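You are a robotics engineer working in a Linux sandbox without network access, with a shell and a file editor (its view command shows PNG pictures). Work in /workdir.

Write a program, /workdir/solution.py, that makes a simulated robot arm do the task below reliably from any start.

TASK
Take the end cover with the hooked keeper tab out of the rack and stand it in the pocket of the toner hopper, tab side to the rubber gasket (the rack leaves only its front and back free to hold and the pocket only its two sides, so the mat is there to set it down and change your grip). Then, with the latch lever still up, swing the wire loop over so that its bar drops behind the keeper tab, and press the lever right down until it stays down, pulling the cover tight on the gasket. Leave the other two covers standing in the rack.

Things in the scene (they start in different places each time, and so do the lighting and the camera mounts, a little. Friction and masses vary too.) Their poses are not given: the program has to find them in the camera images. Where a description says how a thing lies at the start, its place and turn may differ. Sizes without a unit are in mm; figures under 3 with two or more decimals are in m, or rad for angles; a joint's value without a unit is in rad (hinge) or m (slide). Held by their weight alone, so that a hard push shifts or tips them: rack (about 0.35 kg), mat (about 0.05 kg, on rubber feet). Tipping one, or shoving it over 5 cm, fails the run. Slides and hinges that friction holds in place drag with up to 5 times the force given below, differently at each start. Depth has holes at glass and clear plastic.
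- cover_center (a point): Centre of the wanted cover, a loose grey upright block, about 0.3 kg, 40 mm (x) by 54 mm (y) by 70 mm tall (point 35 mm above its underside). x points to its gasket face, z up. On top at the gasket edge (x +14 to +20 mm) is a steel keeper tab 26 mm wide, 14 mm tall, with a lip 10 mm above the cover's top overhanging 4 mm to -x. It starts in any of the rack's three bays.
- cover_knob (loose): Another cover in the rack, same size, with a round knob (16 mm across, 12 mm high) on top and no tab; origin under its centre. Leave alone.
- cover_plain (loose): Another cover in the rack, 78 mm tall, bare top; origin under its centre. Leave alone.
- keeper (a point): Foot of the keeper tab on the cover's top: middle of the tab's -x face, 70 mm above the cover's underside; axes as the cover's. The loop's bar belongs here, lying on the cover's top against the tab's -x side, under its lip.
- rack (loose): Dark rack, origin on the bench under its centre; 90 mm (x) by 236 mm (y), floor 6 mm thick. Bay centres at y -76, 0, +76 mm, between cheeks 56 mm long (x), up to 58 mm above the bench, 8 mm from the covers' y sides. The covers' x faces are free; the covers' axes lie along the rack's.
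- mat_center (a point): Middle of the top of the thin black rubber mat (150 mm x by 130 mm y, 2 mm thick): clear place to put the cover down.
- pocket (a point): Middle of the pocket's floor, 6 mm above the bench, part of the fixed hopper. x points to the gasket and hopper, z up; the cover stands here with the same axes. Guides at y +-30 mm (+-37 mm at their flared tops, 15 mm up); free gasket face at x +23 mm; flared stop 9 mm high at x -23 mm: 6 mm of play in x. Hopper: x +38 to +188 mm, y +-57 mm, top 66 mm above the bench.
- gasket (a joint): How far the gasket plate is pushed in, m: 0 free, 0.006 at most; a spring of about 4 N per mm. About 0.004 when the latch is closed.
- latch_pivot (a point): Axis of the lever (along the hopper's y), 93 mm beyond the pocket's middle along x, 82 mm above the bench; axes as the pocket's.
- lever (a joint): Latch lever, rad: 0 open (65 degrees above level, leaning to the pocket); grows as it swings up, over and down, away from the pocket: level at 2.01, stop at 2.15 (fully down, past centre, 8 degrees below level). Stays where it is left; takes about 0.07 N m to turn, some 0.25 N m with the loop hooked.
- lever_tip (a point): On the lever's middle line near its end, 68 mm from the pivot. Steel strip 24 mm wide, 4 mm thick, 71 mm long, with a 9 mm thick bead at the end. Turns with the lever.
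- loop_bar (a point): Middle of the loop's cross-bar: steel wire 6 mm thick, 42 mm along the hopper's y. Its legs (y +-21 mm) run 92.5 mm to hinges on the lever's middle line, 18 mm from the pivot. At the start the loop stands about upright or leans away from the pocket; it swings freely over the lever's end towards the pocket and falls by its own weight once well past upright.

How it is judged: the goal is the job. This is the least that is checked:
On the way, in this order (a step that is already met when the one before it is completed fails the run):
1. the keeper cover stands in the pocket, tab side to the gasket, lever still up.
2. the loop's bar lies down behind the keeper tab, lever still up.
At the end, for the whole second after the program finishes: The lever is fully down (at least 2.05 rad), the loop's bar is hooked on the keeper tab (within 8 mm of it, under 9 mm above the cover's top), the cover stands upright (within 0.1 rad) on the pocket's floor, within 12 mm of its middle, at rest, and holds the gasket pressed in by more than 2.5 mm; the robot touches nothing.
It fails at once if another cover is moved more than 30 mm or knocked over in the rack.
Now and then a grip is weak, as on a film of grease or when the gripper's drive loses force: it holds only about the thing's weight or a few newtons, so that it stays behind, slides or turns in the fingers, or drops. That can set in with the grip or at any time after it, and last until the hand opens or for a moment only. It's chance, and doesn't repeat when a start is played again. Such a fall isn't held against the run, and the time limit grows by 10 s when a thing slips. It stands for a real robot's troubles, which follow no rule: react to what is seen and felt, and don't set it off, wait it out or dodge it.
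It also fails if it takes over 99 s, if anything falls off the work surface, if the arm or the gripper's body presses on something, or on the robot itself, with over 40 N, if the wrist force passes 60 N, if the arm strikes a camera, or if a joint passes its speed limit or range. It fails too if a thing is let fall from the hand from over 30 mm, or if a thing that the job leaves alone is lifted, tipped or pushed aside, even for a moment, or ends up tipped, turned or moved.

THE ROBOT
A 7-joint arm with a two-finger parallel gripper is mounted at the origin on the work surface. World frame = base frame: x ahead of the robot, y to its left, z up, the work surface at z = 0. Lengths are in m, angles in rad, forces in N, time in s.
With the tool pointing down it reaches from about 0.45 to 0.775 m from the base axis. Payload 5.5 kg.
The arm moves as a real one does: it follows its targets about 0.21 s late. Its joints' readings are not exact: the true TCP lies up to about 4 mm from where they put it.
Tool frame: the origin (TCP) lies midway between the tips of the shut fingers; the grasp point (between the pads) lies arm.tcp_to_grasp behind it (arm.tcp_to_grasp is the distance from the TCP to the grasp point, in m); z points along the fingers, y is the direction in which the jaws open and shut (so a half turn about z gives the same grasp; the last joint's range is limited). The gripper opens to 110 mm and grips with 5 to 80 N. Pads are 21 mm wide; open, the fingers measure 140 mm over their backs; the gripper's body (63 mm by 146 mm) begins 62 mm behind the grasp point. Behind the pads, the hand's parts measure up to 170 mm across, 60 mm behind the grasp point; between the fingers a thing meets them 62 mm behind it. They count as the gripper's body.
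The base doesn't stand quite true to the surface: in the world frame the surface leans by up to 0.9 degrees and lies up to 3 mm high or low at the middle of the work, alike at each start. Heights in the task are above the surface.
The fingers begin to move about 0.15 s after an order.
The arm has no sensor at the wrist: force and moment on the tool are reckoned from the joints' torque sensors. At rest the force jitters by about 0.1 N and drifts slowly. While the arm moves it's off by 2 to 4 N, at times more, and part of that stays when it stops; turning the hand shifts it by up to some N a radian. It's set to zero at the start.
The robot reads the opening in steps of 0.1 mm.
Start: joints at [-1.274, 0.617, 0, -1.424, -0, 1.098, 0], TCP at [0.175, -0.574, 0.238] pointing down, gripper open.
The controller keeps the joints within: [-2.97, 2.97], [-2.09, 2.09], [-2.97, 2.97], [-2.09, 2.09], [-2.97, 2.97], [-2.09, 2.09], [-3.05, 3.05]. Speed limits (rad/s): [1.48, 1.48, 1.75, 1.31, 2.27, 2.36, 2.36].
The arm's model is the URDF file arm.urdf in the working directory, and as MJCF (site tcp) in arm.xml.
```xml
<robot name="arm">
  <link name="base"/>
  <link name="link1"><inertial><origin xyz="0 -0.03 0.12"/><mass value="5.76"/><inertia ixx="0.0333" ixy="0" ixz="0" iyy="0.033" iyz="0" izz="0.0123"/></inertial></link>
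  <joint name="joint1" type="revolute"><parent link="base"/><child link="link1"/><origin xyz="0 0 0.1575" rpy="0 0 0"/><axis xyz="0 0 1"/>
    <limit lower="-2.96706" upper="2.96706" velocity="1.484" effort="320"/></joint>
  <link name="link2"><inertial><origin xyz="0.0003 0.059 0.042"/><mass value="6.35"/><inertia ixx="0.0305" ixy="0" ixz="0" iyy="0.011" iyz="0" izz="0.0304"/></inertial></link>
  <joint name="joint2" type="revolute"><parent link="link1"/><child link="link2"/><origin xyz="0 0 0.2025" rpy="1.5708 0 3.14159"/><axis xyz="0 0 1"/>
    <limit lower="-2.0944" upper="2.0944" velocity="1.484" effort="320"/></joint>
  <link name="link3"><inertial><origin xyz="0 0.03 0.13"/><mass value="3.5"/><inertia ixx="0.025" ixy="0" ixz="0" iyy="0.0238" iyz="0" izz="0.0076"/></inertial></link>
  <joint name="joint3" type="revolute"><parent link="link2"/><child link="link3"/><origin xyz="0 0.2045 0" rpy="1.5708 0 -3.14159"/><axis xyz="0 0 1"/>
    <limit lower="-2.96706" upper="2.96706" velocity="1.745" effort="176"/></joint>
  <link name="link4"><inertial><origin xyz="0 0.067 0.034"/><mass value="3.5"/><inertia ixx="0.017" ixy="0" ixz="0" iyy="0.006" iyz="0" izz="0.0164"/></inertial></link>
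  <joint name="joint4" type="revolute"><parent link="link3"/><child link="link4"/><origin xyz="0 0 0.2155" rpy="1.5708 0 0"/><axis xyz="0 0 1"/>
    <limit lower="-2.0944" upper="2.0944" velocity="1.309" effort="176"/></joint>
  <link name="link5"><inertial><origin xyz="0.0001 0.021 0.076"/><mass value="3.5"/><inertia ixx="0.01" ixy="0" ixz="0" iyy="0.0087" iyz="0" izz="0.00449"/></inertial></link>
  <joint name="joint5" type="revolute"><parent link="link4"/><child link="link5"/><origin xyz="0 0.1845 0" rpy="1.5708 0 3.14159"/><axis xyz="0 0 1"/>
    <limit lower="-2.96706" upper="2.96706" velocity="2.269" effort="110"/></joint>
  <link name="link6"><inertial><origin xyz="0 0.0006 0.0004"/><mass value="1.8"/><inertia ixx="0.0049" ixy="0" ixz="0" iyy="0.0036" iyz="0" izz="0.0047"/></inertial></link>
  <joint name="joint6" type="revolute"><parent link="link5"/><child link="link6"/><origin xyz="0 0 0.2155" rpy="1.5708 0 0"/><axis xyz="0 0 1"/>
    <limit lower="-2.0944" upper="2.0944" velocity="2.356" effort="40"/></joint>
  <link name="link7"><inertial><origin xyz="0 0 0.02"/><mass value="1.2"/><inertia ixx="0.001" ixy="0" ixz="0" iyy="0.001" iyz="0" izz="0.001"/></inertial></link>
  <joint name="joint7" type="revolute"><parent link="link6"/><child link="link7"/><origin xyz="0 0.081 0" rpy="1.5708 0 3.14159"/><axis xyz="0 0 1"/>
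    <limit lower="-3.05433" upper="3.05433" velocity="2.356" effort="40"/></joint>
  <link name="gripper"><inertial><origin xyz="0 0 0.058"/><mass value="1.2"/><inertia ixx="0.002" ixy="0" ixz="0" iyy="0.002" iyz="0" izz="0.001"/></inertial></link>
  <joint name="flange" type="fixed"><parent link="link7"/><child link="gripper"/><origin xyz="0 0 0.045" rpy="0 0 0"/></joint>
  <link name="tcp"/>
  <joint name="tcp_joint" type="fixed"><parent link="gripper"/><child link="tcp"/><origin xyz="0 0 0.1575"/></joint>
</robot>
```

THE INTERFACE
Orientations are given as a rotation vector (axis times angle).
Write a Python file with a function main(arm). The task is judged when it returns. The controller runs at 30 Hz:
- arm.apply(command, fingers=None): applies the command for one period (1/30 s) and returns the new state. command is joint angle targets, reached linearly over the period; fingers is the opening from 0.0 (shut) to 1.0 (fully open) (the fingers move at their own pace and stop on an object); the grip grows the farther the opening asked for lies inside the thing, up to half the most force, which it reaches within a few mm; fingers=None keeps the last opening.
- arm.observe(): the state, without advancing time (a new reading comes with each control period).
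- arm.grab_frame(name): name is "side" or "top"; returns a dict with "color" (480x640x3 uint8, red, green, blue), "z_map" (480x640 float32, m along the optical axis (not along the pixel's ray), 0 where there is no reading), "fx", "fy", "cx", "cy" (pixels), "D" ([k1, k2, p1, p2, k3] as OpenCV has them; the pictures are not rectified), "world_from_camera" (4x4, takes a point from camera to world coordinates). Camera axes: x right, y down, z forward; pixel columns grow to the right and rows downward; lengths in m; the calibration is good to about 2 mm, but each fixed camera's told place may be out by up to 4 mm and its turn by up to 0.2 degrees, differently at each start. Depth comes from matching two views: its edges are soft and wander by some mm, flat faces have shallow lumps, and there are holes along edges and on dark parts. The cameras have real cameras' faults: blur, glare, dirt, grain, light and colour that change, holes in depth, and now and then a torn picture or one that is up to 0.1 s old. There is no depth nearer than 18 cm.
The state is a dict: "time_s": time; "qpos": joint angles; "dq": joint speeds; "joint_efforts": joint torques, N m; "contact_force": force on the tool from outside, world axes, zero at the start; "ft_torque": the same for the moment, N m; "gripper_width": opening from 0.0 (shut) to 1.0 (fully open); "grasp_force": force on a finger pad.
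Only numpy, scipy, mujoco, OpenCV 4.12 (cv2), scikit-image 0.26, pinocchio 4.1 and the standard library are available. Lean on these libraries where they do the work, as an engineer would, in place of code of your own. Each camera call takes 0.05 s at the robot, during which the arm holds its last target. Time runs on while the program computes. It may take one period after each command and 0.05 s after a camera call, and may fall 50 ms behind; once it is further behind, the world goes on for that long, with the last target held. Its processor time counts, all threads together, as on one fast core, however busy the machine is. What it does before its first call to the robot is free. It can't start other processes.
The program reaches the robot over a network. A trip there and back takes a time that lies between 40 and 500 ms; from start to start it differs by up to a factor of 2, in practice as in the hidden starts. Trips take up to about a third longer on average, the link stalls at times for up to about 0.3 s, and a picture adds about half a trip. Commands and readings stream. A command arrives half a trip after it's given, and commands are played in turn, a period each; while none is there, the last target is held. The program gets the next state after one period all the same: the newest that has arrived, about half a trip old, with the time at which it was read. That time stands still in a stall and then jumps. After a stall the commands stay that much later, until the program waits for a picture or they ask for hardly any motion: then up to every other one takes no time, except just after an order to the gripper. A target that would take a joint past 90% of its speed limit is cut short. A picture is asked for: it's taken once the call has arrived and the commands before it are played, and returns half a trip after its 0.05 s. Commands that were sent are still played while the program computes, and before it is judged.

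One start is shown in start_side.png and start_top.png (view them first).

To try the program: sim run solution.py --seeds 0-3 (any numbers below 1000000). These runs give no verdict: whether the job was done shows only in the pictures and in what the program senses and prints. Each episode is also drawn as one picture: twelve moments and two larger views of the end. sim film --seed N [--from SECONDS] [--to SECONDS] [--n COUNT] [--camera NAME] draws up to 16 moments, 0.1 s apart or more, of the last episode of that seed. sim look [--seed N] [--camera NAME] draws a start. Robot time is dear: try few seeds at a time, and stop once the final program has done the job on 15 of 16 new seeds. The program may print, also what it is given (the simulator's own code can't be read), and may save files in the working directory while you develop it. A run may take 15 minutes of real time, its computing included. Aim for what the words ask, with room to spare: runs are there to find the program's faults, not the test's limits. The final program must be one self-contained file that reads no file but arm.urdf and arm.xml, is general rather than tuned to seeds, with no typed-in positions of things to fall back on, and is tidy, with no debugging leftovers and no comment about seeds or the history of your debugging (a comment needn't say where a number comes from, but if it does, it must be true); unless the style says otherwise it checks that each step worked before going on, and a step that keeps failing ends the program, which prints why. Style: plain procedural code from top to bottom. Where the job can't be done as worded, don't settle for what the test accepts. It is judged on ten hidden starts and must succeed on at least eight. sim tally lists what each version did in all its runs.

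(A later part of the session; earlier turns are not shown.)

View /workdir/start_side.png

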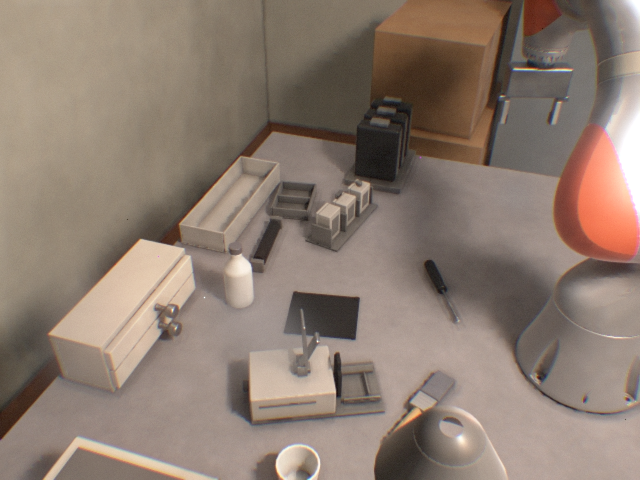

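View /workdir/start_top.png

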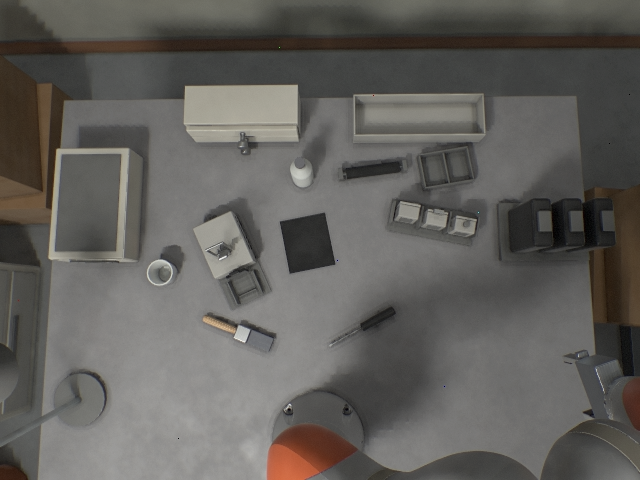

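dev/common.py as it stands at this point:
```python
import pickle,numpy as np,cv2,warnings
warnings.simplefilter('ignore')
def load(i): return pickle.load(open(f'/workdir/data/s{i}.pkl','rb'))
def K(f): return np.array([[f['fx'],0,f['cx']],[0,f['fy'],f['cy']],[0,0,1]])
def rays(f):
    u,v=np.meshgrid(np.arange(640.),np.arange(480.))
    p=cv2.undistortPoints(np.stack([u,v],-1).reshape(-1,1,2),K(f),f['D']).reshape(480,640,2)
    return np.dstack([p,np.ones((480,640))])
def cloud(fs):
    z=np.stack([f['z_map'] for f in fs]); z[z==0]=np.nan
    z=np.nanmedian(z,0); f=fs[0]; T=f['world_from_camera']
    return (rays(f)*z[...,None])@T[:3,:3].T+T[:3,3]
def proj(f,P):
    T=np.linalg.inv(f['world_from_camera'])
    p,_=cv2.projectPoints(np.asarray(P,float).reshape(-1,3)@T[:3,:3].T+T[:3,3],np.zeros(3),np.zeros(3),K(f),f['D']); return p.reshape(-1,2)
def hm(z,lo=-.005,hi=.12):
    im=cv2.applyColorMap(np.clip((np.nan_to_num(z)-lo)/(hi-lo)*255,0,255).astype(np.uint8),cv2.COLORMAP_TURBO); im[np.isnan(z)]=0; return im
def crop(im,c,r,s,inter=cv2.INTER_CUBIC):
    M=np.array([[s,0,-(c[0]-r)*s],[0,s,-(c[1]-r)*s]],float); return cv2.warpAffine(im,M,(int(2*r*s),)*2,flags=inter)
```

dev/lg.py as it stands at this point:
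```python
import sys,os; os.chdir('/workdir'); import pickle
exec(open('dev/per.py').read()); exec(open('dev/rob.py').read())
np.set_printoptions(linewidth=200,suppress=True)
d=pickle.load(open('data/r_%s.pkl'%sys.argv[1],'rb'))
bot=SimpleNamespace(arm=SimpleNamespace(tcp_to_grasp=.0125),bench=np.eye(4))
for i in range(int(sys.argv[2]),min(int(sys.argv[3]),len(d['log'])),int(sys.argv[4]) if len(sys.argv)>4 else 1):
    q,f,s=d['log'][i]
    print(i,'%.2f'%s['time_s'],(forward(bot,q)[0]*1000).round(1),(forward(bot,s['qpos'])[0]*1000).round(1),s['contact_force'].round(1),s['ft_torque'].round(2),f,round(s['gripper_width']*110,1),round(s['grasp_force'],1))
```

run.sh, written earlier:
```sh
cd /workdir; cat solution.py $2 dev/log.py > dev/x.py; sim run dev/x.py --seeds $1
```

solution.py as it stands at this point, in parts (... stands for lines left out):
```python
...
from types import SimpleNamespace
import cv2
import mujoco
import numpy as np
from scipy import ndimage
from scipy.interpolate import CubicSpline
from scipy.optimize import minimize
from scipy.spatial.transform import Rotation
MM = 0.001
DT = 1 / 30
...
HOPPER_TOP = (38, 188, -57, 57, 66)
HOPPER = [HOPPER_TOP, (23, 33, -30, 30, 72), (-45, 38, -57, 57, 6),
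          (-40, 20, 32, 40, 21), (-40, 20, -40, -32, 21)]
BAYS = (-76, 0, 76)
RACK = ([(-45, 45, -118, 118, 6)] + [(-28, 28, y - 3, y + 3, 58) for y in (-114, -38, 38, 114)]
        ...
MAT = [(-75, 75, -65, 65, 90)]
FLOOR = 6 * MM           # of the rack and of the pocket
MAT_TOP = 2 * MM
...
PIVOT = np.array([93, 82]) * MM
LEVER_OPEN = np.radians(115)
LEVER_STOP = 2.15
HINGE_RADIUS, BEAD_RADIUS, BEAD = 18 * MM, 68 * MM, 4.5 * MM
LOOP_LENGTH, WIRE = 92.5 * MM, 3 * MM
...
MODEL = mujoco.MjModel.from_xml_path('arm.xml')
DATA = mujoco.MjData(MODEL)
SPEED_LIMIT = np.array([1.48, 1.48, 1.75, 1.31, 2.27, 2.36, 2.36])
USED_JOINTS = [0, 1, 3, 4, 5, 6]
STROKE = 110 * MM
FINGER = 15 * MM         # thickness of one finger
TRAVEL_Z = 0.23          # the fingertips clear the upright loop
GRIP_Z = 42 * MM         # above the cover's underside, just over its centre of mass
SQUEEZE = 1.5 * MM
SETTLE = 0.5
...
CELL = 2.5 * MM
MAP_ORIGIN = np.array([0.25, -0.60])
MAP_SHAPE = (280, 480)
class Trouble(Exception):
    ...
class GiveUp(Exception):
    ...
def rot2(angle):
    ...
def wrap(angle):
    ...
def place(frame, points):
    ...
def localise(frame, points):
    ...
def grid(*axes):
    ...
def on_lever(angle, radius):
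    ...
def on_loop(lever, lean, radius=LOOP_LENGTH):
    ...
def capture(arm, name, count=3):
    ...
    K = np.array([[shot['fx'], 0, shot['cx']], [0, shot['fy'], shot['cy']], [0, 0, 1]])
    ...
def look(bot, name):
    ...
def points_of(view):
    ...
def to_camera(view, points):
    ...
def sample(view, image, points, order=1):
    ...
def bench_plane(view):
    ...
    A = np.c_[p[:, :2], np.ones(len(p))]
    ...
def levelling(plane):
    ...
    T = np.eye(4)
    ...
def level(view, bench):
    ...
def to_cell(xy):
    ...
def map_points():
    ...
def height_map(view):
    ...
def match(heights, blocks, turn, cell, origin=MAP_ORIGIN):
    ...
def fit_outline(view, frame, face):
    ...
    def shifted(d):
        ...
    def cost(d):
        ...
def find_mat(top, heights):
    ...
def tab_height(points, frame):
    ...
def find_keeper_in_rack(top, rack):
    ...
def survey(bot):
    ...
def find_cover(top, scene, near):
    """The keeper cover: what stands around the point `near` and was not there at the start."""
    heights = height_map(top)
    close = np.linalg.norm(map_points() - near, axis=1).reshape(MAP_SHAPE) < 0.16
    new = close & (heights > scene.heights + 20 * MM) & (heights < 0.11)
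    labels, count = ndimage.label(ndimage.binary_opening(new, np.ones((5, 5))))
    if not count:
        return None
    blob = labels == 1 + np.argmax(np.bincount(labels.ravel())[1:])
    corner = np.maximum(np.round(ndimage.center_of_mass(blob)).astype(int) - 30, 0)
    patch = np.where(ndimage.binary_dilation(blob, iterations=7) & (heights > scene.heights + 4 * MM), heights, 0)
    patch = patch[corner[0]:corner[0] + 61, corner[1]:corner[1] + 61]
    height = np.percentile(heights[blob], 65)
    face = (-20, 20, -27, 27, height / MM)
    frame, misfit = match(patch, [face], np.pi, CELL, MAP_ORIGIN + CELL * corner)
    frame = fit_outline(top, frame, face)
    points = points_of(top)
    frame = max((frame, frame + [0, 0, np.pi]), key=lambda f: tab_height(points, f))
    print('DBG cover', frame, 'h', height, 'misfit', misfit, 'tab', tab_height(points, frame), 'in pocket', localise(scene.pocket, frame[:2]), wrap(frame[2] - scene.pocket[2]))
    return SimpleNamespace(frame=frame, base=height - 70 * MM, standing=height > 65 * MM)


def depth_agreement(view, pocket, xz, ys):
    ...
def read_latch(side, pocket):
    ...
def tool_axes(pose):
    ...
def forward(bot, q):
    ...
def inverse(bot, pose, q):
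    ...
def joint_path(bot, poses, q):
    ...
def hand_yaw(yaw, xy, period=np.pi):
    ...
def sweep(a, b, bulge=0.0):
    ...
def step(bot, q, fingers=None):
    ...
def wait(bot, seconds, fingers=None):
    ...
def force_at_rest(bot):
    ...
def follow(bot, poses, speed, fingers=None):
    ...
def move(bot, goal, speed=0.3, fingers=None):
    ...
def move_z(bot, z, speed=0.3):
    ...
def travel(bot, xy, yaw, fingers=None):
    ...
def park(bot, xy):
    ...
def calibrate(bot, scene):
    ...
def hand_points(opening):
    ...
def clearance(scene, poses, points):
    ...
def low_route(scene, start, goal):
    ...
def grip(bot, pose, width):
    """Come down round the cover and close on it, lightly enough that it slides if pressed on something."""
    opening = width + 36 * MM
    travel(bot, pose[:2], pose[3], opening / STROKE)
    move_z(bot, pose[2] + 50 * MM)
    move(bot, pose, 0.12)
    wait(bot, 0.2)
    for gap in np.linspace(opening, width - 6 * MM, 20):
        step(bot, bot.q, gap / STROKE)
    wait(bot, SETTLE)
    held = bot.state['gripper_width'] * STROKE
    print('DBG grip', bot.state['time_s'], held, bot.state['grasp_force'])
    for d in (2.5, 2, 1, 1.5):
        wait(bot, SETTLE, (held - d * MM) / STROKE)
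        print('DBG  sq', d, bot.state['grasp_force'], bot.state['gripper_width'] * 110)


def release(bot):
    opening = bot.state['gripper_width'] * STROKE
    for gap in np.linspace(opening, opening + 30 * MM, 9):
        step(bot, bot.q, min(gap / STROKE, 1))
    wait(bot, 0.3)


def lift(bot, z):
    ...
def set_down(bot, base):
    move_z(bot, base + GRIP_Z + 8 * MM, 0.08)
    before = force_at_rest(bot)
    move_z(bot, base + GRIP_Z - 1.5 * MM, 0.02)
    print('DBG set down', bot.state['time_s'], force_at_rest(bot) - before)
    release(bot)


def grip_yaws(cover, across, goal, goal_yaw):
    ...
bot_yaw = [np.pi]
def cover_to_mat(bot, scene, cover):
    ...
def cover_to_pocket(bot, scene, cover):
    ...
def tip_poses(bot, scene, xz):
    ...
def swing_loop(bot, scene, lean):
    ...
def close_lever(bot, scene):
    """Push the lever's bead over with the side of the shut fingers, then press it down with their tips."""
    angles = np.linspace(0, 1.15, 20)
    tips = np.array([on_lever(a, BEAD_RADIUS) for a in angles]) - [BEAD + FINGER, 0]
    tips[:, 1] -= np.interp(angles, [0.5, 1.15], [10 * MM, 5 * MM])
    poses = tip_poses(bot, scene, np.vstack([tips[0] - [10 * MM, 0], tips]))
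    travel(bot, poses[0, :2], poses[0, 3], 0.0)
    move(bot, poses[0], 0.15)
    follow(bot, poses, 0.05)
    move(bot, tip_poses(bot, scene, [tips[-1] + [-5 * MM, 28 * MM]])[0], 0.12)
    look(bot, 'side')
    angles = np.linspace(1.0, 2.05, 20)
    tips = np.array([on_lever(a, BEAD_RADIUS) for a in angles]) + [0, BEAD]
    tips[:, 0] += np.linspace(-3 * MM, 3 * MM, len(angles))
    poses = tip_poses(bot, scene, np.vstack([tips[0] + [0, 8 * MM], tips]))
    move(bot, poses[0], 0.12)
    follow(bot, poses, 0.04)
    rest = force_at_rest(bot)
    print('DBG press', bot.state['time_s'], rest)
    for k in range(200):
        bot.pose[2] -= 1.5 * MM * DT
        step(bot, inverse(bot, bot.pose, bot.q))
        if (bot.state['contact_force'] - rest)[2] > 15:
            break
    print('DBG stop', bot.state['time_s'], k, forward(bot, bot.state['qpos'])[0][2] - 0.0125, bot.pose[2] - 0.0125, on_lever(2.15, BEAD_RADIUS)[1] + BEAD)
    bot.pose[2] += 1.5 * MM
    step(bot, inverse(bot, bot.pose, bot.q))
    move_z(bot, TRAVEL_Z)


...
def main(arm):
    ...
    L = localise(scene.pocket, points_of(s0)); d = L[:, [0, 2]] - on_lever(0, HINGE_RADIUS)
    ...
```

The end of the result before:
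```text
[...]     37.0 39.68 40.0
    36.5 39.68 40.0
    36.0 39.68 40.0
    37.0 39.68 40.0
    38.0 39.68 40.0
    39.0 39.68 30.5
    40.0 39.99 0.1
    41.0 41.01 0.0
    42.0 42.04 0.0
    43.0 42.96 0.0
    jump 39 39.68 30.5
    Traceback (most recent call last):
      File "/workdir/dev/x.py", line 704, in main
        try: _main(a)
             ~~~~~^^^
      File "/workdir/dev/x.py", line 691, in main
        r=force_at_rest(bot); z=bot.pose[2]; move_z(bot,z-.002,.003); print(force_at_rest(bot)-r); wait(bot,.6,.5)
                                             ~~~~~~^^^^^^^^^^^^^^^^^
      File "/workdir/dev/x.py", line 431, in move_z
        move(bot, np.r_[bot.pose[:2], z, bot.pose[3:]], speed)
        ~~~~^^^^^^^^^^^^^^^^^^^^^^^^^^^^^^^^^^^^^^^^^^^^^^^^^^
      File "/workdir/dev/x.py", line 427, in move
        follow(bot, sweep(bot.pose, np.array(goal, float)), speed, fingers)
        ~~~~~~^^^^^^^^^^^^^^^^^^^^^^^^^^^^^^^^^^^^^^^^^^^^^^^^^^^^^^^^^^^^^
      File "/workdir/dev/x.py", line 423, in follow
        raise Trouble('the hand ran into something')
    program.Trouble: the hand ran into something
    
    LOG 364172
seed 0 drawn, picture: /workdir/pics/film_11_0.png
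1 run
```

```bash
cd /workdir; python - <<'E'
s=open('solution.py').read()
a=s.index("    for d in (2.5, 2, 1, 1.5):"); b=s.index("def release")
s=s[:a]+"""    order = held - 0.25 * MM
    wait(bot, SETTLE, order / STROKE)
    print('DBG  sq', bot.state['grasp_force'])


"""+s[b:]
s=s.replace("""    height = np.percentile(heights[blob], 65)
""","""    height = np.median(heights[ndimage.binary_erosion(blob, iterations=2)])
""")
s=s.replace("angles = np.linspace(1.0, 2.05, 20)","angles = np.linspace(1.0, 2.08, 20)").replace("1.5 * MM * DT","2 * MM * DT")
open('solution.py','w').write(s)
E
bash dev/run.sh 0-3
```

```text
seed 0: ran (60.32 s, 2.43 s of it while the program computed)
  peaks (forces smoothed over 0.04 s; joint_speed as a share of its limit): {'wrist_N': 33.67, 'joint_speed': 0.66}
  printed:
    DBG [0.52520179 0.16568469 0.20777873] [0.52515762 0.16647783 0.2089058 ] rack [ 0.58       -0.275       0.13962634] 0.022474729 cover [ 0.56230767 -0.19782777  0.09628214] mat [ 0.54       -0.035       0.13962634]
    DBG lean 0.9440454089347265 45
    DBG hand [-0.32823164  0.53249317  0.94418327]
    DBG route [18. 18. 18. 18. 18. 19. 19.]
    DBG grip 11.525 0.0396806334841629 39.96824383735657
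    DBG  sq 14.968746453523636
    DBG weight 3.8863974109380424
    DBG set down 17.5667 [-9.70332769  0.09850078 33.94965266]
    DBG cover [ 0.54138705 -0.03503444  0.22134005] h 0.07232253 misfit 0.025214305 tab 0.011693510999058462 in pocket [-0.02580197 -0.20057515] 0.012997782814956782
    DBG route [22. 22. 23. 28. 31. 31. 31.]
    DBG grip 26.2 0.05362524886877828 39.98484492301941
    DBG  sq 14.529393911361694
    DBG weight 5.77695707960374
    DBG set down 32.6 [11.85217974 -7.27278788 26.00532706]
    DBG cover [0.52941202 0.1714312  0.1850942 ] h 0.07757217 misfit 0.028592158 tab 0.013763501770383968 in pocket [0.00518696 0.0039026 ] -0.02324806697410109
    DBG press 52.475 [-5.18788629 -1.8284577   2.10642341]
    DBG stop 54.6417 64 0.07826191512408864 0.07721579860099582 0.07681776544368045
    DBG cover [0.52815465 0.17825046 4.89270578] h 0.07564793 misfit 0.03147613 tab 0.0022891602481343227 in pocket [0.00536727 0.01083446] -1.5988217864880916
    LOG 364172
seed 1: ran (62.71 s, 2.32 s of it while the program computed)
  peaks (forces smoothed over 0.04 s; joint_speed as a share of its limit): {'wrist_N': 30.55, 'joint_speed': 0.67}
  printed:
    DBG [0.39281755 0.24123105 0.62903318] [0.39625959 0.24104097 0.6282107 ] rack [ 0.595      -0.29        3.07177948] 0.024191018 cover [ 0.59170869 -0.28848738  6.25238621] mat [0.53       0.05       0.48869219]
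    DBG lean 0.9290571216656764 64
    DBG hand [-1.99243875  2.75602322 -1.63123032]
    DBG route [19. 19. 19. 21. 23. 23. 23.]
    DBG grip 12.3667 0.0396806334841629 39.9476033449173
    DBG  sq 15.42263388633728
    DBG weight 4.659874493513665
    DBG set down 19.2583 [-7.73537777 -0.61919647 31.07284871]
    DBG cover [0.53324192 0.05187739 0.62212742] h 0.07161938 misfit 0.023740502 tab 0.011806519655211133 in pocket [-0.00043738 -0.23350615] -0.006494524381228217
    DBG route [29. 34. 34. 34. 33. 32. 32.]
    DBG grip 27.8833 0.05362524886877828 39.96201822767034
    DBG  sq 15.202082913019694
    DBG weight 3.9619823507613923
    DBG set down 34.6167 [15.75275864  0.25057594 23.60048222]
    DBG cover [0.39812585 0.24584695 0.59934019] h 0.07995424 misfit 0.030303858 tab 0.010381849232142585 in pocket [0.00433558 0.00283631] -0.029281756140102644
    DBG press 54.4333 [-0.41805926  0.90988797  2.49238116]
    DBG stop 57.4833 91 0.07642287168926798 0.07541579860099563 0.07681776544368045
    DBG cover [0.40183112 0.24819024 0.54184544] h 0.07720472 misfit 0.031867348 tab 0.012317666589235941 in pocket [0.00871047 0.00255285] -0.08677649932578557
    LOG 349128
seed 2: ran (60.62 s, 2.33 s of it while the program computed)
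  peaks (forces smoothed over 0.04 s; joint_speed as a share of its limit): {'wrist_N': 29.37, 'joint_speed': 0.67}
  printed:
    DBG [0.51512549 0.25725967 0.4773582 ] [0.51696338 0.26427878 0.47201112] rack [ 0.54       -0.24        3.00196631] 0.02139651 cover [ 0.53950082 -0.2378619   6.13671125] mat [0.46       0.07       0.34906585]
    DBG lean 0.11268995712376667 70
    DBG hand [3.37349259 4.99324358 2.80655808]
    DBG route [33. 27. 18. 19. 20. 21. 21.]
    DBG grip 11.975 0.0396806334841629 39.95850741863251
    DBG  sq 15.145067274570465
    DBG weight 5.997036933056776
    DBG set down 18.7667 [-6.4294837   0.24087619 30.64977198]
    DBG cover [0.46548118 0.06899581 0.4549798 ] h 0.07281375 misfit 0.024784781 tab 0.011647541773883632 in pocket [-0.13504541 -0.14985942] -0.01970485653633469
    DBG route [22. 23. 24. 29. 32. 32. 32.]
    DBG grip 27.3833 0.05362524886877828 39.872602969408035
    DBG  sq 17.790610939264297
    DBG weight 4.39880497359318
    DBG set down 33.7583 [ 9.16718777  2.86989414 24.41969603]
    DBG cover [0.52020319 0.27025438 0.4389615 ] h 0.07764387 misfit 0.030111663 tab 0.014020903125147286 in pocket [0.00561321 0.00413624] -0.0357231617892948
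    DBG press 51.9 [-2.43810434 -2.23104558  3.69550707]
    DBG stop 54.7583 85 0.07704191402216302 0.07581579860099569 0.07681776544368045
    DBG cover [0.51552223 0.27622261 2.00620079] h 0.07596875 misfit 0.03228477 tab 0.001688514901161028 in pocket [0.00417762 0.01158407] 1.531516131370667
    LOG 358803
seed 3: ran (62.95 s, 2.46 s of it while the program computed)
  peaks (forces smoothed over 0.04 s; joint_speed as a share of its limit): {'wrist_N': 29.28, 'joint_speed': 0.65}
  printed:
    DBG [0.49759003 0.07785013 0.38449416] [0.49733831 0.08276672 0.39351771] rack [ 0.505      -0.34        0.13962634] 0.02165941 cover [ 0.51661643 -0.4132358   0.0974309 ] mat [ 0.53       -0.105       2.86233997]
    DBG lean 0.8010922321670166 25
    DBG hand [-2.30514993  2.95170621  0.31471712]
    DBG route [18. 17. 17. 17. 18. 19. 19.]
    DBG grip 12.2833 0.0396806334841629 39.998268485069275
    DBG  sq 14.410853236913681
    DBG weight 2.805856062633599
    DBG set down 18.975 [-9.4424322  -0.40573113 30.23872471]
    DBG cover [ 0.5328233  -0.10237995  0.36948647] h 0.072074845 misfit 0.023794325 tab 0.011586304868224857 in pocket [-0.03738543 -0.1852819 ] -0.019519467987235473
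    DBG route [21. 21. 25. 30. 30. 31. 31.]
    DBG grip 27.7083 0.05362524886877828 39.84780639410019
    DBG  sq 18.659820556640625
    DBG weight 3.1728997962844447
    DBG set down 34.0333 [-1.75995405 -0.2639671  29.97498891]
    DBG cover [0.49621135 0.08508834 0.38548063] h 0.076297276 misfit 0.027420871 tab 0.01320563054408082 in pocket [-0.00016109  0.00206575] -0.00352530184760802
    DBG press 53.9917 [-3.29394199 -2.54727545  1.82625145]
    DBG stop 57.175 95 0.07630962509757774 0.07514913193432896 0.07681776544368045
    DBG cover [0.49684031 0.09361935 5.15482761] h 0.076439485 misfit 0.032318037 tab 0.0019344829824300548 in pocket [0.00365642 0.00972083] -1.517363635586869
    LOG 372065
seed 0 drawn, picture: /workdir/pics/film_15_0.png
seed 1 drawn, picture: /workdir/pics/film_15_1.png
seed 2 drawn, picture: /workdir/pics/film_15_2.png
seed 3 drawn, picture: /workdir/pics/film_15_3.png
4 run
```

```bash
cd /workdir; cat > dev/rp.py <<'E'
import sys,os,pickle,glob; os.chdir('/workdir'); sys.path[:0]=['/workdir','/workdir/dev']
from solution import *
import solution as S
from common import crop,hm
np.set_printoptions(linewidth=200,suppress=True)
class Fake:
    tcp_to_grasp=.0125
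    def __init__(s,fr): s.fr=list(fr)
    def grab_frame(s,n): return s.fr.pop(0)[3]
def loadrun(tag):
    d=pickle.load(open(f'data/r_{tag}.pkl','rb')); F=[]
    for k in range(0,d['n'],24): F+=pickle.load(open(f'data/f_{tag}_{k}.pkl','rb'))
    n=d['notes'][0]; views=[]
    for k in range(0,len(F)-2,3):
        v=capture(Fake(F[k:k+3]),F[k][0]); v.mount=n['mounts'][F[k][0]]; v.name=F[k][0]; v.t=F[k][2]['time_s']; v.color=np.median([f[3]['color'] for f in F[k:k+3]],0).astype(np.uint8)[:,:,::-1].copy(); views.append(v)
    return d,n['scene'],views
def px(v,P): return cv2.projectPoints(to_camera(v,np.array(P,float).reshape(-1,3)),np.zeros(3),np.zeros(3),v.K,v.D)[0][:,0]
def rect(f,x0,x1,y0,y1,z): return place(f,MM*np.vstack([grid([x0,x1],np.arange(y0,y1,4),[z]),grid(np.arange(x0,x1,4),[y0,y1],[z])]))
def show(v,c3,r,size,P=(),depth=False):
    c=px(v,c3)[0]; s=size/2/r
    if depth:
        z=np.full(v.depth.shape,np.nan); z[v.depth>0]=points_of(v)[:,2]; im=crop(hm(z,0,.15),c,r,s,0)
    else: im=crop(v.color,c,r,s)
    im=cv2.resize(im,(size,size))
    if len(P):
        for p in px(v,P): cv2.circle(im,tuple(np.round((p-c+r)*s).astype(int)),1,(0,0,255),-1)
    return im
E
cat > dev/t4.py <<'E'
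from rp import *
rows=[]
for tag in('364172','349128','358803'):
    d,sc,V=loadrun(tag); print([(v.name,v.t) for v in V])
    P=np.vstack([rect(sc.pocket,-20,20,-27,27,76),rect(sc.pocket,*HOPPER_TOP)])
    rows.append(np.hstack([show(V[5],place(sc.pocket,[.02,0,.07]),25,400,P),show(V[6],place(sc.pocket,[.02,0,.05]),45,400,P),show(V[7],place(sc.pocket,[.05,0,.08]),55,400),show(V[8],place(sc.pocket,[.07,0,.08]),60,400),show(V[9],place(sc.pocket,[.07,0,.08]),60,400)]))
cv2.imwrite('pics/a.png',np.vstack(rows))
E
python dev/t4.py; python dev/lg.py 364172 1300 1420 3
```

View /workdir/pics/a.png

```text
[('top', 0.125), ('side', 0.7083), ('side', 2.5833), ('side', 6.6667), ('top', 21.2333), ('top', 36.2583), ('side', 37.25), ('side', 44.2417), ('side', 48.7333), ('side', 57.525), ('top', 58.4)]
[('top', 0.125), ('side', 0.7583), ('side', 2.6), ('side', 6.9833), ('top', 22.95), ('top', 38.2417), ('side', 39.4), ('side', 46.075), ('side', 50.6833), ('side', 59.9167), ('top', 60.775)]
[('top', 0.2167), ('side', 0.7417), ('side', 2.5667), ('side', 6.8083), ('top', 22.4667), ('top', 37.4), ('side', 38.5167), ('side', 43.625), ('side', 48.1833), ('side', 57.7917), ('top', 58.675)]
1300 49.90 [647.7 194.  151.6] [648.  194.1 157.2] [ 0.2 -1.5  0. ] [-0.24 -0.03  0.08] None 0.4 0.0
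1303 50.00 [649.6 194.4 149.6] [647.8 194.1 155.6] [ 0.2 -0.4  0.9] [-0.05  0.01  0.01] None 0.4 0.0
1306 50.10 [652.7 195.  147.7] [647.8 194.  153.7] [ 1.9  0.2 -0.6] [ 0.05 -0.38 -0.01] None 0.4 0.0
1309 50.21 [656.  195.6 145.3] [648.7 194.2 151.5] [-0.8  0.3 -0.3] [ 0.09  0.09 -0.01] None 0.4 0.0
1312 50.31 [659.5 196.3 142.6] [650.7 194.6 149.5] [ 0.1 -0.4 -0.8] [-0.03 -0.08  0.02] None 0.4 0.0
1315 50.41 [663.  197.  139.4] [653.4 195.1 147.4] [-0.3  1.3 -1.8] [ 0.25 -0.05 -0.07] None 0.4 0.0
1318 50.51 [666.5 197.7 135.8] [656.4 195.7 145. ] [-4.3 -0.1  1.5] [-0.05  0.67 -0.04] None 0.4 1.9
1321 50.61 [669.9 198.4 131.8] [659.7 196.4 142.1] [-3.4 -0.2  2.7] [-0.06  0.65 -0.05] None 0.4 1.6
1324 50.69 [673.  199.  127.6] [662.6 197.  139.5] [-3.4 -1.5  2.9] [-0.29  0.64  0.01] None 0.4 1.8
1327 50.73 [675.8 199.5 123.1] [664.  197.3 138. ] [-4.1 -1.1  2.8] [-0.21  0.73 -0.  ] None 0.4 1.9
1330 50.90 [678.3 200.  118.5] [669.4 198.3 131.9] [-4.1 -0.5  2.6] [-0.1   0.77 -0.04] None 0.4 1.9
1333 51.01 [680.4 200.4 113.9] [671.6 198.7 129.2] [-4.2 -0.7  3.9] [-0.15  0.8  -0.04] None 0.4 2.0
1336 51.11 [682.1 200.7 109.3] [673.6 199.1 126.4] [-5.2 -1.6  3. ] [-0.29  0.93  0.01] None 0.4 2.0
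1339 51.21 [683.5 200.9 104.8] [675.9 199.5 122.6] [-4.  -0.2  4.3] [-0.03  0.81 -0.07] None 0.4 2.0
1342 51.31 [684.4 201.  100.7] [678.1 199.9 118.4] [-4.1  0.1  3.6] [ 0.    0.8  -0.07] None 0.4 2.0
1345 51.41 [685.1 201.1  97. ] [680.  200.3 113.9] [-4.6 -0.2  2.7] [-0.06  0.86 -0.07] None 0.4 2.1
1348 51.51 [685.5 201.2  93.7] [681.7 200.6 109.4] [-3.9  0.6  4.3] [ 0.07  0.83 -0.1 ] None 0.4 2.1
1351 51.61 [685.7 201.2  91. ] [683.  200.8 105.1] [-3.1 -0.6  4.7] [-0.14  0.69 -0.04] None 0.4 2.1
1354 51.71 [685.8 201.2  89. ] [684.  200.9 101. ] [-4.9 -2.   2.8] [-0.39  0.9   0.04] None 0.4 2.1
1357 51.81 [685.8 201.2  87.7] [684.7 201.   97.3] [-3.2 -1.1  3.8] [-0.21  0.67 -0.02] None 0.4 2.1
1360 51.91 [685.8 201.1  87.3] [685.1 201.1  94.2] [-5.2 -0.9  3.1] [-0.19  0.93 -0.03] None 0.4 2.1
1363 52.01 [685.8 201.1  87.3] [685.4 201.1  91.6] [-5.2 -1.8  4.2] [-0.35  1.04  0.  ] None 0.4 2.3
1366 52.11 [685.8 201.1  87.3] [685.4 201.1  89.6] [-6.6 -2.1  2.2] [-0.41  1.18  0.02] None 0.4 2.3
1369 52.21 [685.8 201.1  87.3] [685.5 201.1  88.4] [-4.7 -1.1  2.1] [-0.24  0.85 -0.02] None 0.4 2.4
1372 52.31 [685.8 201.1  87.3] [685.5 201.1  87.8] [-4.7 -1.6  1.9] [-0.3   0.85 -0.  ] None 0.4 2.4
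1375 52.41 [685.8 201.1  87.3] [685.6 201.1  87.5] [-5.4 -2.   2.3] [-0.39  0.97  0.02] None 0.4 2.4
1378 52.51 [685.8 201.1  87.2] [685.6 201.1  87.4] [-5.1 -2.   2.3] [-0.37  0.94  0.02] None 0.4 2.4
1381 52.60 [685.8 201.1  87. ] [685.6 201.1  87.4] [-5.1 -2.   2.2] [-0.4   0.9   0.01] None 0.4 2.4
1384 52.70 [685.8 201.1  86.8] [685.6 201.1  87.4] [-5.1 -2.1  2.2] [-0.41  0.92  0.02] None 0.4 2.4
1387 52.81 [685.8 201.1  86.6] [685.6 201.1  87.2] [-4.6 -2.1  2.1] [-0.4   0.83  0.03] None 0.4 2.4
1390 52.90 [685.8 201.1  86.4] [685.6 201.1  87.1] [-4.6 -2.   2.6] [-0.39  0.86  0.01] None 0.4 2.4
1393 53.01 [685.8 201.1  86.2] [685.6 201.1  86.9] [-4.6 -1.5  2.9] [-0.31  0.84 -0.02] None 0.4 2.4
1396 53.10 [685.8 201.1  86. ] [685.6 201.1  86.7] [-5.2 -1.3  3.6] [-0.26  0.99 -0.02] None 0.4 2.4
1399 53.21 [685.8 201.1  85.8] [685.6 201.1  86.5] [-4.6 -1.6  4.1] [-0.32  0.93 -0.01] None 0.4 2.4
1402 53.30 [685.8 201.1  85.6] [685.6 201.1  86.3] [-4.1 -1.2  4. ] [-0.25  0.84 -0.03] None 0.4 2.4
1405 53.41 [685.8 201.1  85.4] [685.6 201.1  86.1] [-5.  -1.1  4. ] [-0.24  0.99 -0.03] None 0.4 2.4
1408 53.51 [685.8 201.1  85.2] [685.5 201.1  85.9] [-4.8 -0.9  4.6] [-0.2   1.01 -0.05] None 0.4 2.4
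1411 53.60 [685.8 201.1  85. ] [685.5 201.1  85.7] [-5.1 -1.   3.8] [-0.2   1.02 -0.04] None 0.4 2.4
1414 53.71 [685.8 201.1  84.8] [685.5 201.1  85.5] [-5.5 -2.1  3.5] [-0.4   1.06  0.01] None 0.4 2.4
1417 53.81 [685.8 201.1  84.6] [685.5 201.1  85.3] [-6.2 -2.   4. ] [-0.38  1.21  0.  ] None 0.4 2.4
```

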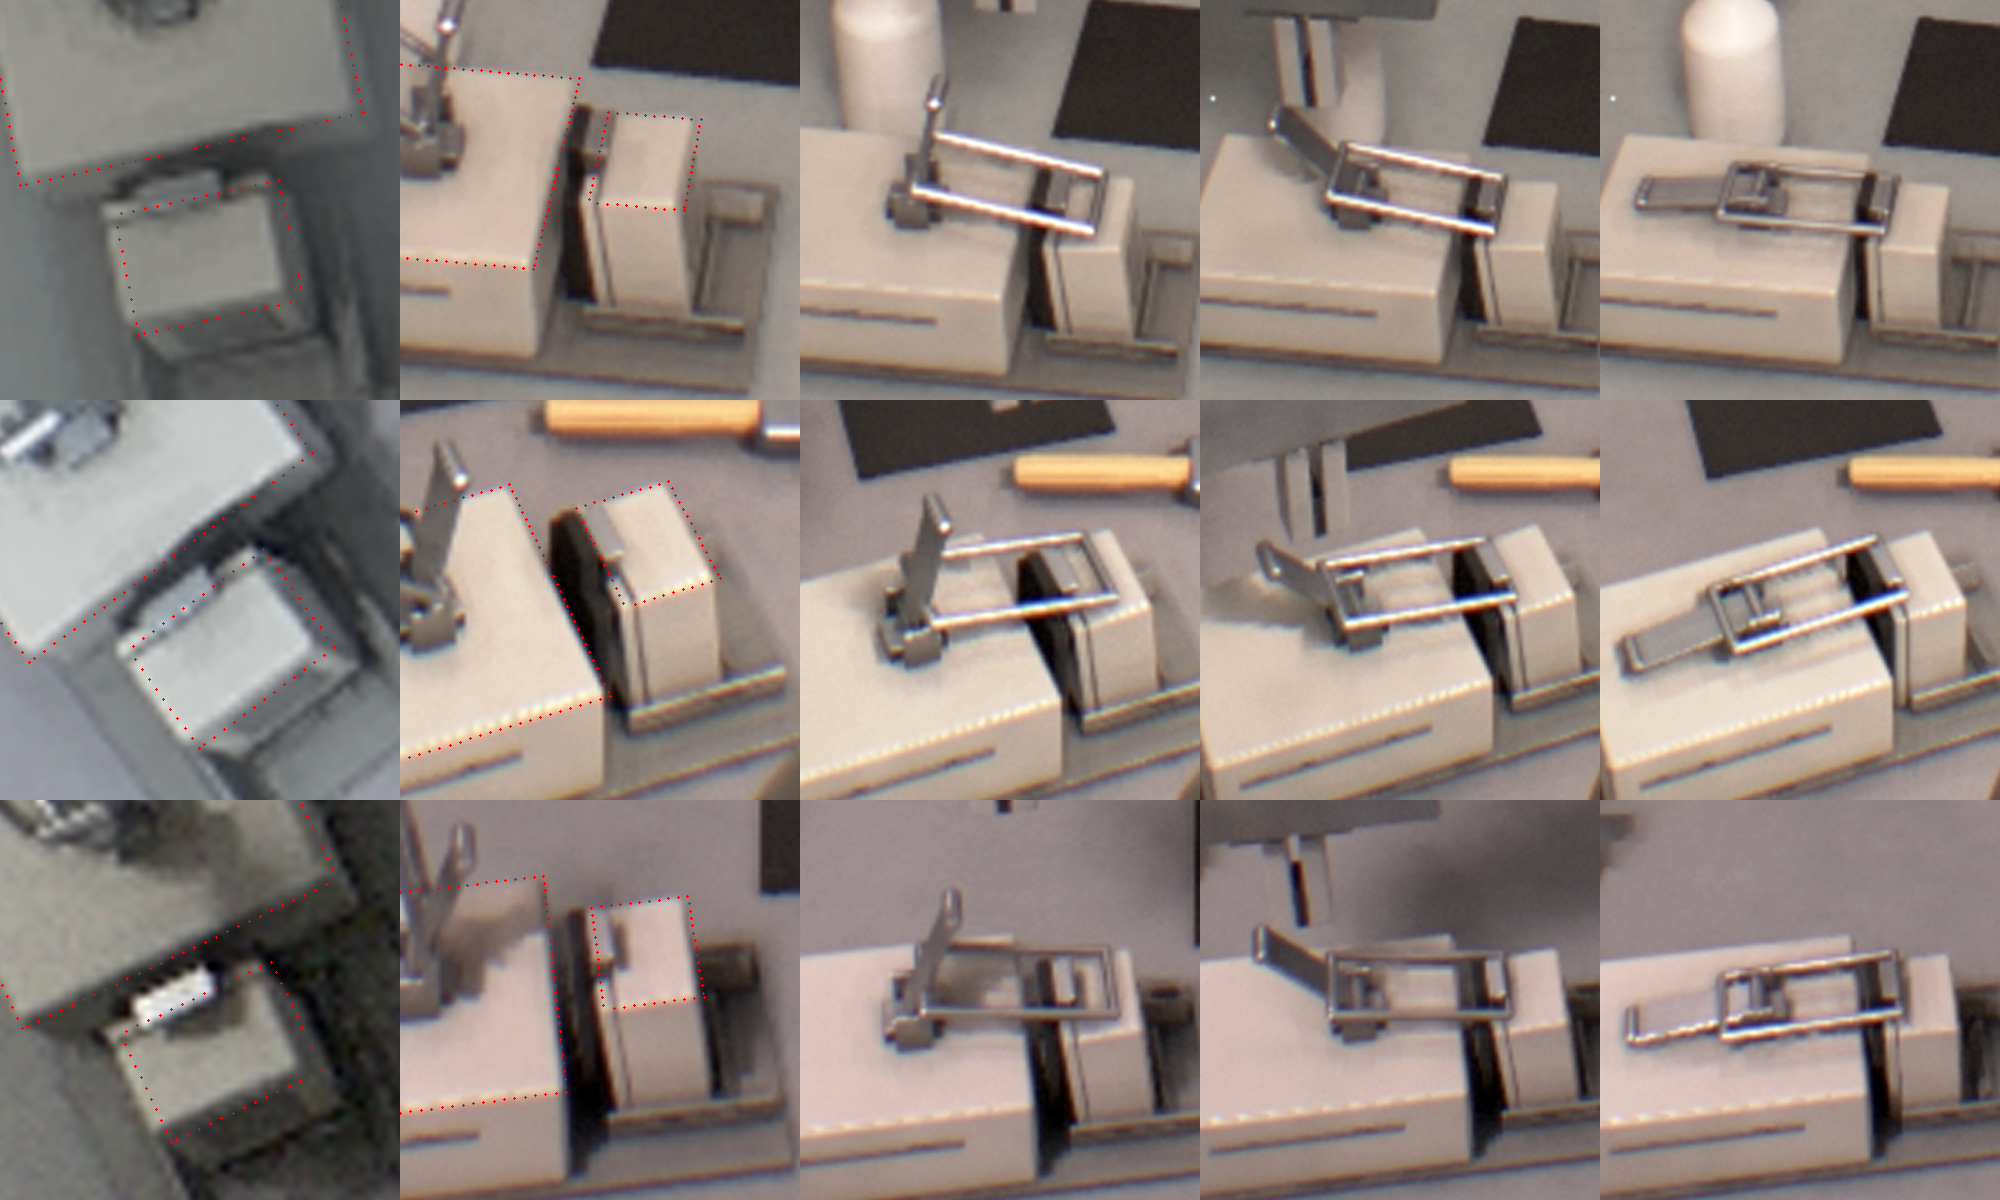

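```bash
cd /workdir; cat > dev/e2.py <<'E'

def probe(bot, scene, d):
    u = np.r_[rot2(scene.pocket[2]) @ d, 0]; start = bot.pose.copy()
    rest = force_at_rest(bot); rec=[]
    for k in range(150):
        bot.pose[:3] += u * 3 * MM * DT
        step(bot, inverse(bot, bot.pose, bot.q))
        f = -(bot.state['contact_force'] - rest) @ u
        rec.append((localise(scene.pocket, forward(bot, bot.state['qpos'])[0])[:2] @ d / MM, f))
        if f > 8: break
    move(bot, start, 0.05)
    print('probe', d, np.round(rec[::-4][:6][::-1], 1).tolist())

def main(arm):
    state = arm.observe()
    bot = SimpleNamespace(arm=arm, state=state, q=np.array(state['qpos']))
    scene, cover = survey(bot)
    point, axes = forward(bot, bot.q)
    bot.pose = np.r_[point, hand_yaw(np.arctan2(axes[1, 0], axes[0, 0]), point, 2 * np.pi), 0]
    b0=bot.bench.copy()
    calibrate(bot, scene)
    arm.notes.append(dict(scene=scene, mounts=bot.mounts, bench=bot.bench, b0=b0))
    cover = cover_to_mat(bot, scene, cover)
    park(bot, cover.frame)
    c = find_cover(look(bot, 'top'), scene, cover.frame[:2]); look(bot,'side')
    print('seen-cmd', localise(cover.frame, c.frame[:2])/MM)
    cover.frame[:2] = place(cover.frame, localise(cover.frame, c.frame[:2]) * [0, 1])
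    yaw, goal_yaw = grip_yaws(cover, 0, scene.pocket, scene.pocket[2])
    pose = np.r_[cover.frame[:2], cover.base + GRIP_Z, yaw, 0]
    route, _ = low_route(scene, pose, np.r_[place(scene.pocket, [-25 * MM, 0]), 0, goal_yaw, 0])
    grip(bot, pose, 54 * MM)
    lift(bot, route[0, 2])
    follow(bot, route, 0.15)
    move(bot, np.r_[place(scene.pocket, [-3 * MM, 0, GRIP_Z + 28 * MM]), goal_yaw, 0], 0.08)
    probe(bot, scene, np.array([1., 0]))
    move(bot, np.r_[place(scene.pocket, [1 * MM, 0, GRIP_Z + 8 * MM]), goal_yaw, 0], 0.02)
    probe(bot, scene, np.array([0., 1])); probe(bot, scene, np.array([0., -1]))
    set_down(bot, FLOOR)
    park(bot, scene.pocket)
    cover = find_cover(look(bot, 'top'), scene, scene.pocket[:2]); look(bot,'side')
E
sed -i 's/base + GRIP_Z - 1.5 \* MM/base + GRIP_Z - 0.3 * MM/' solution.py
bash dev/run.sh 0,1,4,5,6,7 dev/e2.py
```

```text
seed 0: ran (47.96 s, 1.82 s of it while the program computed)
  peaks (forces smoothed over 0.04 s; joint_speed as a share of its limit): {'wrist_N': 22.4, 'joint_speed': 0.66}
  printed:
    DBG [0.52520179 0.16568469 0.20777873] [0.52515762 0.16647783 0.2089058 ] rack [ 0.58       -0.275       0.13962634] 0.022474729 cover [ 0.56230767 -0.19782777  0.09628214] mat [ 0.54       -0.035       0.13962634]
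    DBG hand [-0.24211178  0.40528001  0.65569063]
    DBG route [18. 18. 18. 18. 18. 19. 19.]
    DBG grip 10.5583 0.0396806334841629 39.96316194534302
    DBG  sq 15.071370899677277
    DBG weight 4.090708602711961
    DBG set down 16.5417 [-6.8129412   0.43777713 19.83026688]
    DBG cover [ 0.54157495 -0.03561762  0.19549575] h 0.07142773 misfit 0.025881523 tab 0.011448966149515115 in pocket [-0.02573876 -0.20118458] -0.012846511528804339
    seen-cmd [ 1.41314302 -0.9300272 ]
    DBG grip 26.05 0.05362524886877828 39.98616635799408
    DBG  sq 14.491192996501923
    DBG weight 4.162359997831184
    probe [1. 0.] [[5.9, 1.8], [6.5, 4.1], [6.9, 5.4], [7.2, 6.2], [7.5, 7.3], [7.8, 8.8]]
    probe [0. 1.] [[-0.9, 0.2], [-0.8, 0.8], [-0.7, 2.8], [-0.5, 5.3], [-0.3, 8.7]]
    probe [ 0. -1.] [[0.6, 0.4], [0.6, 0.5], [0.6, 2.4], [0.7, 5.6], [0.9, 8.0]]
    DBG set down 41.5417 [ 2.09948731 -9.93442239  1.28331715]
    DBG cover [0.525755   0.17042606 0.18535995] h 0.07569635 misfit 0.02552649 tab 0.010949342353453944 in pocket [0.00140112 0.0036756 ] -0.02298230990031458
    LOG 364172
seed 1: ran (51.06 s, 1.82 s of it while the program computed)
  peaks (forces smoothed over 0.04 s; joint_speed as a share of its limit): {'wrist_N': 21.44, 'joint_speed': 0.67}
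  printed:
    DBG [0.39300328 0.24131918 0.62945746] [0.39629921 0.24081027 0.62923372] rack [ 0.595      -0.29        3.07177948] 0.023914423 cover [ 0.59173839 -0.28852412  6.25356659] mat [0.53       0.05       0.48869219]
    DBG hand [-2.3779917   2.60413838 -1.54643619]
    DBG route [19. 19. 19. 21. 23. 23. 23.]
    DBG grip 11.425 0.0396806334841629 39.938501715660095
    DBG  sq 15.625953376293182
    DBG weight 2.864289240144169
    DBG set down 18.275 [-2.356231   -0.10668665  5.81336148]
    DBG cover [0.53381678 0.05163462 0.63062484] h 0.07124383 misfit 0.025598446 tab 0.010078646592219215 in pocket [-1.80812301e-04 -2.33864408e-01] 0.0012792518227691119
    seen-cmd [ 4.04769522 -0.92516788]
    DBG grip 27.7583 0.05362524886877828 39.97510313987732
    DBG  sq 14.922450184822083
    DBG weight 5.109549733589632
    probe [1. 0.] [[4.0, 2.6], [4.3, 4.1], [4.6, 4.9], [5.0, 5.9], [5.3, 7.2], [5.6, 8.6]]
    probe [0. 1.] [[-0.3, -0.1], [-0.3, 0.2], [-0.3, 1.1], [-0.3, 1.1], [-0.1, 6.4], [-0.0, 8.3]]
    probe [ 0. -1.] [[4.1, 5.5], [4.5, 4.9], [4.9, 5.4], [5.2, 5.5], [5.6, 5.5], [6.0, 8.5]]
    DBG set down 44.6333 [ 1.95228925 -4.96279176  2.58932783]
    DBG cover [0.39667008 0.24465688 0.61671907] h 0.07737181 misfit 0.028324852 tab 0.010578363837259247 in pocket [0.002564   0.00290399] -0.012626517198961906
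    LOG 349128
seed 4: ran (46.1 s, 1.48 s of it while the program computed)
  peaks (forces smoothed over 0.04 s; joint_speed as a share of its limit): {'wrist_N': 36.93, 'joint_speed': 0.67}
  printed:
    DBG [0.41604074 0.30042078 0.23109891] [0.41437454 0.30159852 0.23376757] rack [ 0.49       -0.225       3.00196631] 0.020678699 cover [ 0.48953835 -0.22453945  6.13561259] mat [0.625      0.045      0.41887902]
    DBG hand [-2.26532966 -0.75547869 -1.36312163]
    DBG route [19. 19. 32. 44. 46. 43. 33.]
    DBG grip 11.4417 0.0396806334841629 39.979777336120605
    DBG  sq 14.763040244579315
    DBG weight 3.1148087120845567
    DBG set down 18.175 [-6.7277252  -2.19041135 19.88412434]
    DBG cover [0.62346769 0.0459663  0.22275184] h 0.07270276 misfit 0.02482754 tab 0.012142518142759627 in pocket [ 0.14458662 -0.29707251] -0.00968140013827501
    seen-cmd [-1.26851854  1.29327871]
    DBG grip 27.5917 0.05362524886877828 39.992605447769165
    DBG  sq 14.230918139219284
    DBG weight 6.07404384757205
    probe [1. 0.] [[6.7, 1.1], [7.4, 3.1], [7.7, 4.1], [8.0, 5.3], [8.3, 6.8], [8.6, 8.2]]
    probe [0. 1.] [[-1.1, 0.4], [-1.0, 0.5], [-1.0, 2.6], [-0.8, 5.4], [-0.7, 8.3]]
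    probe [ 0. -1.] [[0.8, 0.2], [0.9, 0.6], [0.9, 2.5], [1.0, 5.3], [1.1, 8.5]]
    Traceback (most recent call last):
      File "/workdir/dev/x.py", line 729, in main
        try: _main(a)
             ~~~~~^^^
      File "/workdir/dev/x.py", line 714, in main
        set_down(bot, FLOOR)
        ~~~~~~~~^^^^^^^^^^^^
      File "/workdir/dev/x.py", line 547, in set_down
        move_z(bot, base + GRIP_Z - 0.3 * MM, 0.02)
        ~~~~~~^^^^^^^^^^^^^^^^^^^^^^^^^^^^^^^^^^^^^
      File "/workdir/dev/x.py", line 431, in move_z
        move(bot, np.r_[bot.pose[:2], z, bot.pose[3:]], speed)
        ~~~~^^^^^^^^^^^^^^^^^^^^^^^^^^^^^^^^^^^^^^^^^^^^^^^^^^
      File "/workdir/dev/x.py", line 427, in move
        follow(bot, sweep(bot.pose, np.array(goal, float)), speed, fingers)
        ~~~~~~^^^^^^^^^^^^^^^^^^^^^^^^^^^^^^^^^^^^^^^^^^^^^^^^^^^^^^^^^^^^^
      File "/workdir/dev/x.py", line 423, in follow
        raise Trouble('the hand ran into something')
    program.Trouble: the hand ran into something
    
    LOG 349772
seed 5: ran (48.98 s, 1.88 s of it while the program computed)
  peaks (forces smoothed over 0.04 s; joint_speed as a share of its limit): {'wrist_N': 31.34, 'joint_speed': 0.64}
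  printed:
    DBG [0.50887608 0.22940932 0.32463686] [0.50732952 0.23130945 0.33089501] rack [ 0.525      -0.245       2.93215314] 0.020877194 cover [ 0.54030004 -0.16575225  6.07869311] mat [0.5        0.035      3.07177948]
    DBG hand [-1.87810195  1.58228361  1.28840592]
    DBG route [20. 20. 20. 21. 21. 21. 21.]
    DBG grip 11.3833 0.03978316742081448 12.383440732955933
    DBG  sq 10.60812771320343
    DBG weight 5.334286375346376
    DBG set down 17.3917 [-7.9885291  -0.64583567 22.22346222]
    DBG cover [0.50135585 0.03447628 0.33142594] h 0.07104393 misfit 0.021511385 tab 0.01305688079193061 in pocket [-0.06902135 -0.18478504] 0.003660003624943453
    seen-cmd [ 1.1150669  -0.93232979]
    DBG grip 27.1 0.05362524886877828 39.99407351016998
    DBG  sq 14.329563081264496
    DBG weight 5.656182352163029
    probe [1. 0.] [[5.5, 2.1], [5.8, 3.7], [6.1, 4.3], [6.5, 5.6], [6.8, 7.2], [7.1, 8.0]]
    probe [0. 1.] [[-1.2, 0.6], [-1.1, 1.3], [-1.0, 3.1], [-0.8, 5.8], [-0.7, 8.1]]
    probe [ 0. -1.] [[0.8, 0.3], [0.8, 0.4], [0.9, 2.1], [1.0, 5.1], [1.1, 8.1]]
    DBG set down 42.2833 [  2.43281402 -14.97805656   3.1001516 ]
    DBG cover [0.50727546 0.23521365 0.31207508] h 0.07679309 misfit 0.028665947 tab 0.01213522515753931 in pocket [0.00120625 0.00336017] -0.015690850696514325
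    LOG 358047
seed 6: ran (52.78 s, 1.72 s of it while the program computed)
  peaks (forces smoothed over 0.04 s; joint_speed as a share of its limit): {'wrist_N': 37.57, 'joint_speed': 0.66}
  printed:
    DBG [0.40949296 0.17204367 0.37164622] [0.40741542 0.17602692 0.36017486] rack [ 0.535      -0.26        3.00196631] 0.021494709 cover [ 0.52665723 -0.33171611  6.23329131] mat [ 0.5        -0.03        0.06981317]
    DBG hand [-3.57406724  2.5258599   1.72810277]
    DBG route [25. 35. 40. 40. 34. 25. 24.]
    DBG grip 11.6417 0.03978316742081448 39.78919208049774
    DBG  sq 16.034224927425385
    DBG weight 4.533822598619304
    DBG set down 18.4083 [-9.2843903  -0.87205159 40.26608257]
    DBG cover [ 0.50095768 -0.03080778  0.3984373 ] h 0.07301769 misfit 0.024200361 tab 0.011785992063306524 in pocket [ 0.01334607 -0.22596316] 0.03252676258917653
    seen-cmd [ 0.60525396 -1.0969612 ]
    DBG grip 28.1083 0.05362524886877828 39.92361009120941
    DBG  sq 16.293621361255646
    DBG weight 4.665833652117014
    probe [1. 0.] [[5.8, 1.2], [6.0, 2.9], [6.3, 3.7], [6.7, 5.3], [7.0, 6.8], [7.3, 8.2]]
    probe [0. 1.] [[0.1, -0.3], [0.4, -0.6], [0.8, -1.0], [1.1, -0.2], [1.3, 4.6], [1.4, 8.3]]
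    probe [ 0. -1.] [[3.7, -1.3], [4.1, -0.9], [4.1, -0.9], [4.8, 1.2], [4.9, 3.8], [5.0, 8.2]]
    DBG set down 46.1 [-7.01493827 -1.9710383  33.00619908]
    DBG cover [0.40597131 0.1774777  0.37209874] h 0.07608057 misfit 0.027607217 tab 0.011919893646785142 in pocket [-0.00082756  0.00251957] 0.006188202866016734
    LOG 386098
seed 7: ran (52.56 s, 1.89 s of it while the program computed)
  peaks (forces smoothed over 0.04 s; joint_speed as a share of its limit): {'wrist_N': 20.54, 'joint_speed': 0.67}
  printed:
    DBG [0.49651671 0.34448537 0.31902741] [0.50302256 0.35136903 0.31563385] rack [ 0.395      -0.21        0.13962634] 0.02040819 cover [ 0.40301835 -0.28393075  0.13852991] mat [0.555 0.07  0.   ]
    DBG hand [-0.20602208  2.11975056  0.89680345]
    DBG route [18. 17. 18. 19. 20. 20. 20.]
    DBG grip 12.25 0.0396806334841629 39.998881816864014
    DBG  sq 26.057379841804504
    DBG weight 3.303326988028665
    DBG set down 19.1167 [-5.07748365  0.82198397 18.35824895]
    DBG cover [0.5601691  0.07122354 0.31783224] h 0.07206162 misfit 0.02514861 tab 0.012738862270792538 in pocket [-0.03312077 -0.2837981 ] 0.0005016073214076933
    seen-cmd [ 5.29279687 -0.45047364]
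    DBG grip 28.925 0.05362524886877828 39.99681830406189
    DBG  sq 14.108115434646606
    DBG weight 4.266969591956224
    probe [1. 0.] [[4.0, 3.0], [4.3, 4.3], [4.6, 5.4], [5.0, 6.4], [5.3, 7.2], [5.6, 8.1]]
    probe [0. 1.] [[0.2, -0.0], [0.5, 0.4], [0.8, 0.7], [1.2, 1.2], [1.4, 4.3], [1.5, 8.2]]
    probe [ 0. -1.] [[2.8, 1.3], [3.0, 1.8], [3.0, 1.8], [3.8, 2.3], [4.0, 3.6], [4.2, 8.9]]
    DBG set down 45.9167 [-0.11940413  0.58434894  3.79225743]
    DBG cover [0.50578435 0.35642499 0.30484674] h 0.07613071 misfit 0.030746527 tab 0.012875142643989704 in pocket [0.00420168 0.0041335 ] -0.012483888871719362
    LOG 346435
seed 0 drawn, picture: /workdir/pics/film_21_0.png
seed 1 drawn, picture: /workdir/pics/film_21_1.png
seed 4 drawn, picture: /workdir/pics/film_21_4.png
seed 5 drawn, picture: /workdir/pics/film_21_5.png
seed 6 drawn, picture: /workdir/pics/film_21_6.png
seed 7 drawn, picture: /workdir/pics/film_21_7.png
6 run
```

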